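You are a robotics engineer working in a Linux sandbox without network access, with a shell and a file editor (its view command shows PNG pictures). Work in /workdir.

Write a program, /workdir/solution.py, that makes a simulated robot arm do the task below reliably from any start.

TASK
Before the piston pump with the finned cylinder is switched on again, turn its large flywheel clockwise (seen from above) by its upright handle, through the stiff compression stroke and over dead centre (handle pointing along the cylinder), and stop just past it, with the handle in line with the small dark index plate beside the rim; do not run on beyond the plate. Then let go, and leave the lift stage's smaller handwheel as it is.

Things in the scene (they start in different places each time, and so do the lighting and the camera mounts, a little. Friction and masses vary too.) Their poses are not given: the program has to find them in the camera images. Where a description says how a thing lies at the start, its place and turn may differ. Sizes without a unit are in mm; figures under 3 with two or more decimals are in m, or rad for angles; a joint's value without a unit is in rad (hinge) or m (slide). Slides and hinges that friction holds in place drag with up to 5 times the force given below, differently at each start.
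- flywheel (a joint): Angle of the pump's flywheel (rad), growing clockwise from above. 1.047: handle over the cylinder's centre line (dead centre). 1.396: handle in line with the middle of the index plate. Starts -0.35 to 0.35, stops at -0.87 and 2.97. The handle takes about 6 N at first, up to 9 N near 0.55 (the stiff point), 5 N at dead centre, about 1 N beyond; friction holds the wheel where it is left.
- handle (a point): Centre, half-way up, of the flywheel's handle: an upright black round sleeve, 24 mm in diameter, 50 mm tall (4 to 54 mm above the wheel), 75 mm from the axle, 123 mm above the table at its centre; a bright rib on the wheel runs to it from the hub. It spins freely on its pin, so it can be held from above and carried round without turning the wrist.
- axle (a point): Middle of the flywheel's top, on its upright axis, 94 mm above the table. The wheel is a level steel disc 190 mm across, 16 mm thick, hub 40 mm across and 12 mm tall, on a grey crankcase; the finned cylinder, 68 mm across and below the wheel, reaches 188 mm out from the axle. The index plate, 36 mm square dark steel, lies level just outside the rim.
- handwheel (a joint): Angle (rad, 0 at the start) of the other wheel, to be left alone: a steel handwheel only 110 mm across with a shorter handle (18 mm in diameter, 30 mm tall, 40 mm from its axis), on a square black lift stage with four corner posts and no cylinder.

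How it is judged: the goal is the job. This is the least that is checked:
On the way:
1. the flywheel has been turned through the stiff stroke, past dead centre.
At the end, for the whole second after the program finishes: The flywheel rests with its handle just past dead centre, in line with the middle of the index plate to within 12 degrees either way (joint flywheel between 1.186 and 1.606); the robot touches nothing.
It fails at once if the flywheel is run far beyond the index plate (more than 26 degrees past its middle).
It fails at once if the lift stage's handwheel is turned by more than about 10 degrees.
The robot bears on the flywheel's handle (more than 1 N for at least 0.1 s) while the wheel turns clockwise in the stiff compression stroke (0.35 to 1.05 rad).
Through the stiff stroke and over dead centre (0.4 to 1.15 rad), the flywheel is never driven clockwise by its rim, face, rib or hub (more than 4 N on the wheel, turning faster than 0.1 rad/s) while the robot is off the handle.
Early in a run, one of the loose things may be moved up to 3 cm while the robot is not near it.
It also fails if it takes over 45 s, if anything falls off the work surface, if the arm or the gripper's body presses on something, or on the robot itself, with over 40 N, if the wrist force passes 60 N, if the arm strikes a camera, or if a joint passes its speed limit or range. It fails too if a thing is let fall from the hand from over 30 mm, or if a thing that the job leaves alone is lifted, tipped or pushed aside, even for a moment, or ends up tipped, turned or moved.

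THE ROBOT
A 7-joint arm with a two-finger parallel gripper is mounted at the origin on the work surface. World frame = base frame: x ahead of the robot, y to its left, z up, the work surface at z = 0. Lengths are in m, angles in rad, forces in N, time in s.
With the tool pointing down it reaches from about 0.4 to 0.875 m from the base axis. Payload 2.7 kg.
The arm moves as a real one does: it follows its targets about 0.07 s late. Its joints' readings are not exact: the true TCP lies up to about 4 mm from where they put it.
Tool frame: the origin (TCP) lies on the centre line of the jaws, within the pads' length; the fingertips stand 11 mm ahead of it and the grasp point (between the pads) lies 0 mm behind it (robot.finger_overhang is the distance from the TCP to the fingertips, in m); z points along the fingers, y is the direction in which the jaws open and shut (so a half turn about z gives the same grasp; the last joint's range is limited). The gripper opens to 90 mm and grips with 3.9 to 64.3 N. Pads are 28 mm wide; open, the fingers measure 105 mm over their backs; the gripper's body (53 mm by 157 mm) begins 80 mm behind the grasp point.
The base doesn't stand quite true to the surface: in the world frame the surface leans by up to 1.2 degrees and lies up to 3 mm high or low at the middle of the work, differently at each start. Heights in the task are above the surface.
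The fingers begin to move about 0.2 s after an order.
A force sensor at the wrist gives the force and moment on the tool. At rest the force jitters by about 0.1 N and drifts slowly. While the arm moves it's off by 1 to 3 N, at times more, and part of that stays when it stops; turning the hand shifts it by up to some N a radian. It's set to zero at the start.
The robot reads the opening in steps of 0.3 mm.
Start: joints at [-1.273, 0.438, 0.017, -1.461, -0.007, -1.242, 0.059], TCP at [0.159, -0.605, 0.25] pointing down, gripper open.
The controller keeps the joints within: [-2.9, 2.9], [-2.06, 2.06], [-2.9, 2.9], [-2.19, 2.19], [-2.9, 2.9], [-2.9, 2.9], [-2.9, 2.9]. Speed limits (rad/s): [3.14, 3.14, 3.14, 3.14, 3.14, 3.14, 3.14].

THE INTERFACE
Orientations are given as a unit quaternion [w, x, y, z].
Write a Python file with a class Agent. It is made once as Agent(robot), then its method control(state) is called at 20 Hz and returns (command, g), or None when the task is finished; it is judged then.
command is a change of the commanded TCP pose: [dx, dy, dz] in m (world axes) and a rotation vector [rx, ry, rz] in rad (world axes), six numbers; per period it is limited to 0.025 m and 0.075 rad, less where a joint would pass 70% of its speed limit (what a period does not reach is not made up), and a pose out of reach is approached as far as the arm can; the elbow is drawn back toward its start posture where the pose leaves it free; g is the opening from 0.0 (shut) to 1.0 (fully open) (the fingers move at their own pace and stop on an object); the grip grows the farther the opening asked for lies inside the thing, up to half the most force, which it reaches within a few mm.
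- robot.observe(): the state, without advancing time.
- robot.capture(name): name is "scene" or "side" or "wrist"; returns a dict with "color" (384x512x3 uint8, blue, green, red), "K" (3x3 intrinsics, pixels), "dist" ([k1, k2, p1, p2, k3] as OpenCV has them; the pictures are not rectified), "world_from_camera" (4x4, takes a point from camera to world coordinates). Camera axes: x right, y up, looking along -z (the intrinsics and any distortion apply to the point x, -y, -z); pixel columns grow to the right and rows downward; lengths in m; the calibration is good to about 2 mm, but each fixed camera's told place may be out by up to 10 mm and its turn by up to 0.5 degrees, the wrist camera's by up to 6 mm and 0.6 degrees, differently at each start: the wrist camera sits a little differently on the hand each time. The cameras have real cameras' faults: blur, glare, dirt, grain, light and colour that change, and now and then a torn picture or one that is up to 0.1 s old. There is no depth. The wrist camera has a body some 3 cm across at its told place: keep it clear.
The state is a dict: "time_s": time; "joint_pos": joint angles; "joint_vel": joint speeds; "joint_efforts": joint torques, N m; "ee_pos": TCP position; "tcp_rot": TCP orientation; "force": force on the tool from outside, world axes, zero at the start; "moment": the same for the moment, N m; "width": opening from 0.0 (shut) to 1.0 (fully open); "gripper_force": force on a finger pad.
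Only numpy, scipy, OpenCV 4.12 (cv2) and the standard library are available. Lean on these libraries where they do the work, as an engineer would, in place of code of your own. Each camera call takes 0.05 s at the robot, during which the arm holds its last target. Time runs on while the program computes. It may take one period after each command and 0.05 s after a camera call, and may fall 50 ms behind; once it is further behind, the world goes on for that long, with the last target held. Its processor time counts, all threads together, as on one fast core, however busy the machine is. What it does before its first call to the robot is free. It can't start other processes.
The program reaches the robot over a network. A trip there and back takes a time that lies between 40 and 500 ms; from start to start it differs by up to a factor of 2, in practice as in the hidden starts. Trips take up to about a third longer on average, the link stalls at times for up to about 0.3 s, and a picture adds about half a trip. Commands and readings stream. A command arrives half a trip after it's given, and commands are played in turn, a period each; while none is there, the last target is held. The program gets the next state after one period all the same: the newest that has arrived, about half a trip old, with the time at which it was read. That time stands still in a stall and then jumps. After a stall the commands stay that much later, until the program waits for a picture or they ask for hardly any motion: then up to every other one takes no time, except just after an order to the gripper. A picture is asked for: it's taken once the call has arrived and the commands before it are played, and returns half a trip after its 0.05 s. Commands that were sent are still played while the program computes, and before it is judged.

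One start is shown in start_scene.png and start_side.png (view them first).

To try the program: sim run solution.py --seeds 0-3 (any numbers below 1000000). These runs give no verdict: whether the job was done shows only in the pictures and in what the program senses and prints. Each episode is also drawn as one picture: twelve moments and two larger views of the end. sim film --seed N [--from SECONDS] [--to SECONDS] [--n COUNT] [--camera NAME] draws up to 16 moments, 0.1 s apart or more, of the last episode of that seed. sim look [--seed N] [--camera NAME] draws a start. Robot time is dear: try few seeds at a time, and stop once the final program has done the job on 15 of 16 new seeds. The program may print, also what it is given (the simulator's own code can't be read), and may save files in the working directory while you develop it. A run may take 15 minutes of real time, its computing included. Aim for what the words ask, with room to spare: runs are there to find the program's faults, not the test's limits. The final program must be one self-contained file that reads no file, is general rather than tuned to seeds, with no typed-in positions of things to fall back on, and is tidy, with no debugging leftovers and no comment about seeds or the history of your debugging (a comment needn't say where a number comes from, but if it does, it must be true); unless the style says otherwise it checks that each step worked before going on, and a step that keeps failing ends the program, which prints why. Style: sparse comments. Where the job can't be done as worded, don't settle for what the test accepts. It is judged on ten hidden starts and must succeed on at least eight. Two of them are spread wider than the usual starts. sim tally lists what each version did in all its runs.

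View /workdir/start_scene.png

View /workdir/start_side.png

```bash
cd /workdir; ls -la; sim --help; sim run --help; sim look --help; sim film --help; nproc; python3 -V
```

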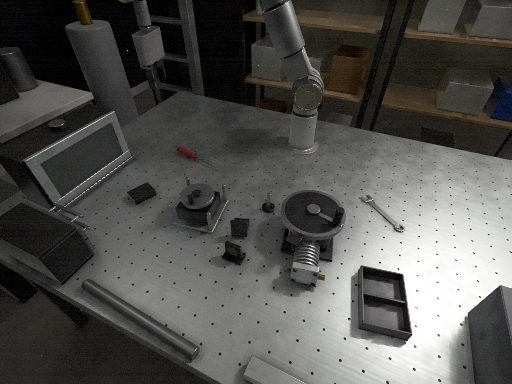

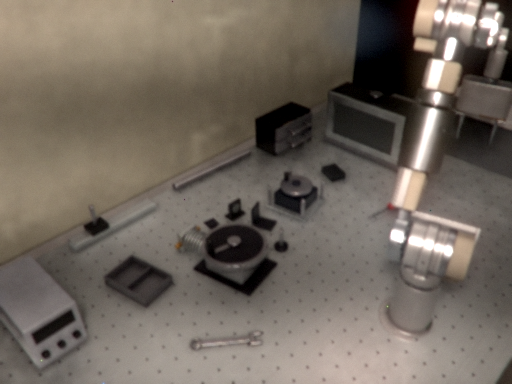

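```text
total 588
drwxr-xr-x  3 agent agent   4096 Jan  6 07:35 .
drwxr-xr-x 23 root  root    4096 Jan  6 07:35 ..
drwxr-xr-x  2 agent agent   4096 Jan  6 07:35 pics
-rw-r--r--  1 agent agent 318435 Jan  1  1970 start_scene.png
-rw-r--r--  1 agent agent 266477 Jan  1  1970 start_side.png
usage: sim [-h] {run,look,film,tally} ...

positional arguments:
  {run,look,film,tally}

options:
  -h, --help            show this help message and exit
usage: sim run [-h] [--seeds SEEDS] [--film] program

positional arguments:
  program

options:
  -h, --help     show this help message and exit
  --seeds SEEDS
  --film
usage: sim look [-h] [--seed SEED] [--camera CAMERA]

options:
  -h, --help       show this help message and exit
  --seed SEED
  --camera CAMERA
usage: sim film [-h] [--seed SEED] [--from START] [--to STOP] [--n N]
                [--camera CAMERA]

options:
  -h, --help       show this help message and exit
  --seed SEED
  --from START
  --to STOP
  --n N
  --camera CAMERA
4
Python 3.13.15
```

```bash
cd /workdir; for s in 0 1 2 3 4 5; do sim look --seed $s; done; sim look --seed 0 --camera wrist; ls pics; python3 -c "import cv2,scipy;print(cv2.__version__,scipy.__version__)"; python3 -c "import matplotlib"
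```

```text
picture: /workdir/pics/look_1.png
picture: /workdir/pics/look_2.png
picture: /workdir/pics/look_3.png
picture: /workdir/pics/look_4.png
picture: /workdir/pics/look_5.png
picture: /workdir/pics/look_6.png
picture: /workdir/pics/look_7.png
look_1.png
look_2.png
look_3.png
look_4.png
look_5.png
look_6.png
look_7.png
4.12.0 1.16.1
Traceback (most recent call last):
  File "<string>", line 1, in <module>
    import matplotlib
ModuleNotFoundError: No module named 'matplotlib'
```

```bash
cd /workdir; python3 -c "
import cv2,numpy as np
im=[cv2.imread(f'pics/look_{i}.png') for i in range(1,8)]
print([i.shape for i in im])
cv2.imwrite('m.png',np.vstack([np.hstack(im[0:3]),np.hstack(im[3:6])]))"
```

View /workdir/m.png

View /workdir/pics/look_7.png

```text
[(384, 512, 3), (384, 512, 3), (384, 512, 3), (384, 512, 3), (384, 512, 3), (384, 512, 3), (384, 512, 3)]
```

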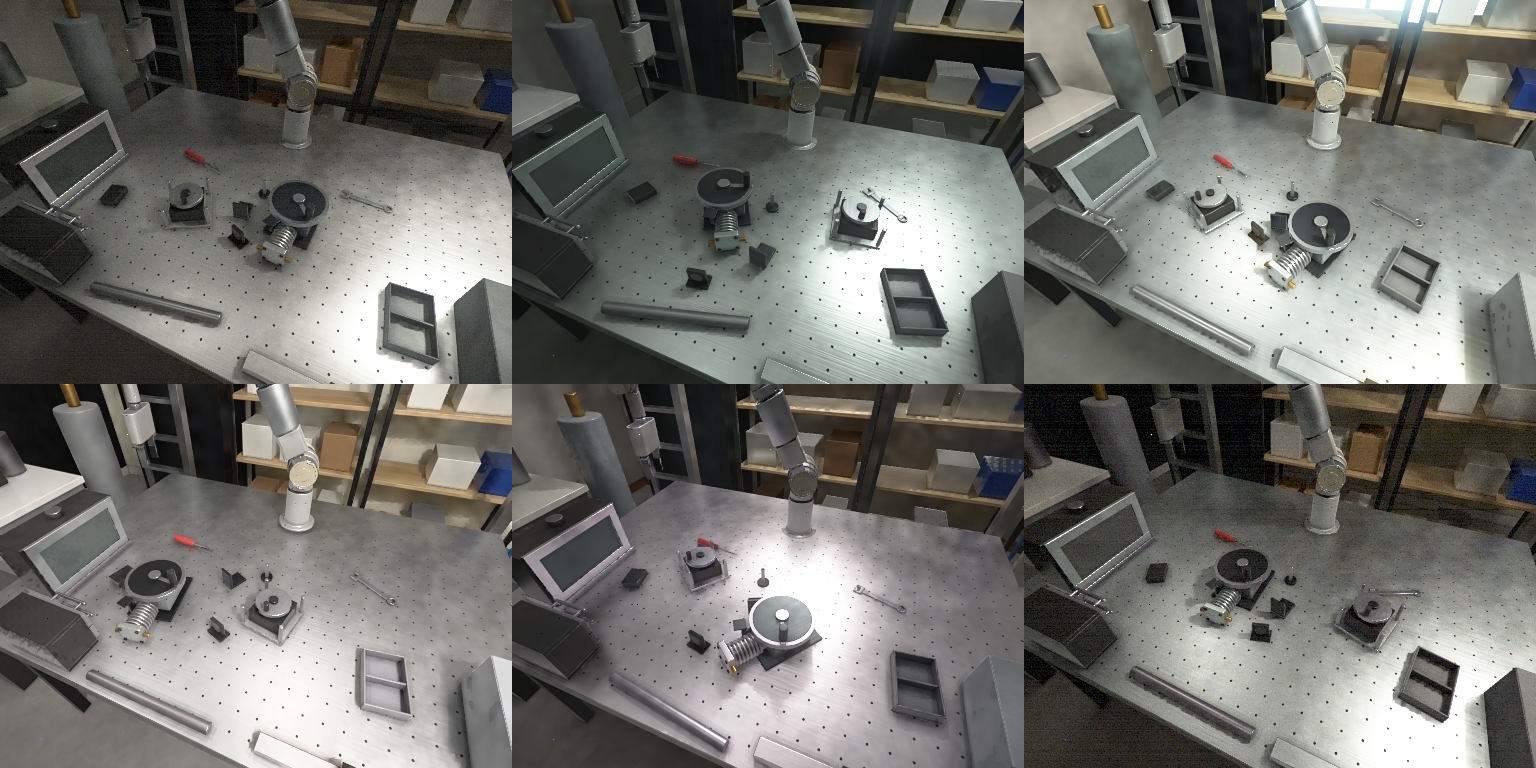

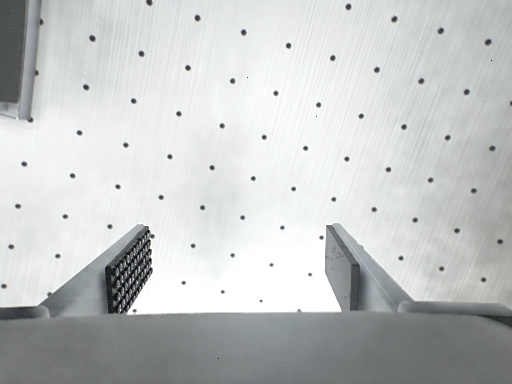

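```bash
cd /workdir; mkdir -p data; cat > probe.py <<'E'
import numpy as np, pickle, time
from scipy.spatial.transform import Rotation as R
np.set_printoptions(precision=4,suppress=True,linewidth=150)
class Agent:
    def __init__(s,robot):
        s.r=robot; s.g=s.run(); s.log=[]
        print([a for a in dir(robot) if not a.startswith('_')])
    def control(s,st):
        s.st=st
        return next(s.g,None)
    def cap(s,n):
        c=s.r.capture(n); s.log.append((n,c,s.r.observe())); return c
    def run(s):
        print(s.st)
        for n in ('scene','side','wrist'):
            c=s.cap(n); print(n,c['K'],c['dist'],c['world_from_camera'],s.r.observe()['time_s'],sep='\n')
        p=np.array(s.st['ee_pos']); a0=np.arctan2(p[1],p[0]); r0=np.hypot(*p[:2])
        N=70
        for i in range(1,N+1):
            u=i/N; u=u*u*(3-2*u); up=(i-1)/N; up=up*up*(3-2*up)
            a=a0*(1-u); r=r0+(0.52-r0)*u
            q=np.array([r*np.cos(a),r*np.sin(a),0.25+0.1*min(1,u*3)])
            yield np.r_[q-p,0,0,-a0*(u-up)],1.0
            p=q
            if i%10==0: print(s.st['time_s'],p,s.st['ee_pos'],s.st['joint_pos'])
        for i in range(8):
            yield np.zeros(6),1.0
        print(s.st)
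        for n in ('wrist','scene','side'):
            c=s.cap(n); print(n,c['world_from_camera'],s.r.observe()['time_s'],sep='\n')
        pickle.dump(s.log,open(f'data/probe_{time.time_ns()}.pkl','wb'))
E
sim run probe.py --seeds 0
```

```text
seed 0: ran (5.92 s)
  peaks (forces smoothed over 0.04 s; joint_speed as a share of its limit): {'wrist_N': 0.92, 'joint_speed': 0.14}
  printed:
    ['MotionError', 'capture', 'finger_overhang', 'observe']
    {'time_s': 0.0, 'joint_pos': array([-1.2729,  0.4393,  0.0166, -1.4622, -0.0073, -1.2418,  0.0585]), 'joint_vel': array([-0.0023, -0.0009, -0.0023, -0.0001,  0.0009,  0.0024, -0.0001]), 'joint_efforts': array([ -0.19  , -28.2253,  -1.0312,  15.4508,  -0.5621,   0.0334,   0.0615]), 'ee_pos': array([ 0.1587, -0.6041,  0.2486]), 'tcp_rot': array([-0.0006,  0.7918, -0.6108, -0.0007]), 'force': array([0., 0., 0.]), 'moment': array([-0.0017, -0.0011, -0.0026]), 'gripper_force': 0.0, 'width': 0.999375}
    scene
    [[278.9333   0.     255.7667]
     [  0.     278.9333 191.7667]
     [  0.       0.       1.    ]]
    [0. 0. 0. 0. 0.]
    [[-0.3887 -0.6449  0.658   1.0555]
     [ 0.9211 -0.2883  0.2617  0.2446]
     [ 0.0209  0.7078  0.7061  0.7378]
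     [ 0.      0.      0.      1.    ]]
    0.1
    side
    [[487.04   0.   267.66]
     [  0.   487.04 199.82]
     [  0.     0.     1.  ]]
    [-0.0148  0.      0.      0.      0.    ]
    [[-0.7209  0.4162 -0.5542 -0.311 ]
     [-0.693  -0.4239  0.5831  0.8668]
     [ 0.0077  0.8044  0.594   0.9995]
     [ 0.      0.      0.      1.    ]]
    0.2083
    wrist
    [[360.552   0.    255.804]
     [  0.    360.552 192.9  ]
     [  0.      0.      1.   ]]
    [0.1409 0.     0.     0.     0.    ]
    [[-0.9673  0.247   0.0579  0.1663]
     [-0.2537 -0.941  -0.2242 -0.6728]
     [-0.0008 -0.2315  0.9728  0.4179]
     [ 0.      0.      0.      1.    ]]
    0.3583
    0.8583 [ 0.2003 -0.5855  0.2666] [ 0.1847 -0.5931  0.2606] [-1.2383  0.4227  0.0316 -1.4574 -0.013  -1.2632  0.0642]
    1.3583 [ 0.2987 -0.5248  0.3095] [ 0.2774 -0.5407  0.3006] [-1.1086  0.3649  0.092  -1.4447 -0.0335 -1.3333  0.0819]
    1.8583 [ 0.4078 -0.4172  0.35  ] [ 0.3893 -0.4432  0.3537] [-0.9246  0.2947  0.1754 -1.4173 -0.0512 -1.4275  0.1006]
    2.3583 [ 0.4878 -0.2774  0.35  ] [ 0.4769 -0.3067  0.3555] [-0.7101  0.2416  0.2515 -1.4845 -0.0602 -1.4201  0.1148]
    2.8583 [ 0.5225 -0.1393  0.35  ] [ 0.5204 -0.165   0.3556] [-0.5007  0.1925  0.3115 -1.5476 -0.061  -1.4076  0.121 ]
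    3.3583 [ 0.5244 -0.0382  0.35  ] [ 0.5268 -0.0556  0.3559] [-0.3239  0.1564  0.3379 -1.5915 -0.0606 -1.3994  0.1212]
    3.85 [ 0.52 -0.    0.35] [ 0.5207 -0.0003  0.3514] [-0.211   0.1441  0.3198 -1.615  -0.0464 -1.3896  0.1134]
    {'time_s': 4.2583, 'joint_pos': array([-0.1674,  0.1441,  0.2687, -1.6146, -0.0403, -1.3888,  0.1061]), 'joint_vel': array([ 0.0971, -0.0016, -0.1122,  0.0229,  0.0145, -0.0003, -0.0176]), 'joint_efforts': array([ 6.3284, -5.0344, -6.6205, 18.0813,  0.7935,  1.31  , -0.3558]), 'ee_pos': array([ 0.5174, -0.0006,  0.3511]), 'tcp_rot': array([ 0.0008,  1.    , -0.0001, -0.0003]), 'force': array([-4.2675, -2.3377, -0.1827]), 'moment': array([-0.0683,  0.1553,  0.031 ]), 'gripper_force': 0.0, 'width': 0.999375}
    wrist
    [[-0.0004  0.9733  0.2296  0.5857]
     [-1.     -0.0006  0.0006 -0.0104]
     [ 0.0007 -0.2296  0.9733  0.521 ]
     [ 0.      0.      0.      1.    ]]
    4.375
    scene
    [[-0.3887 -0.6449  0.658   1.0555]
     [ 0.9211 -0.2883  0.2617  0.2446]
     [ 0.0209  0.7078  0.7061  0.7378]
     [ 0.      0.      0.      1.    ]]
    4.4917
    side
    [[-0.7209  0.4162 -0.5542 -0.311 ]
     [-0.693  -0.4239  0.5831  0.8668]
     [ 0.0077  0.8044  0.594   0.9995]
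     [ 0.      0.      0.      1.    ]]
    4.6083
seed 0 drawn, picture: /workdir/pics/film_1_0.png
1 run
```

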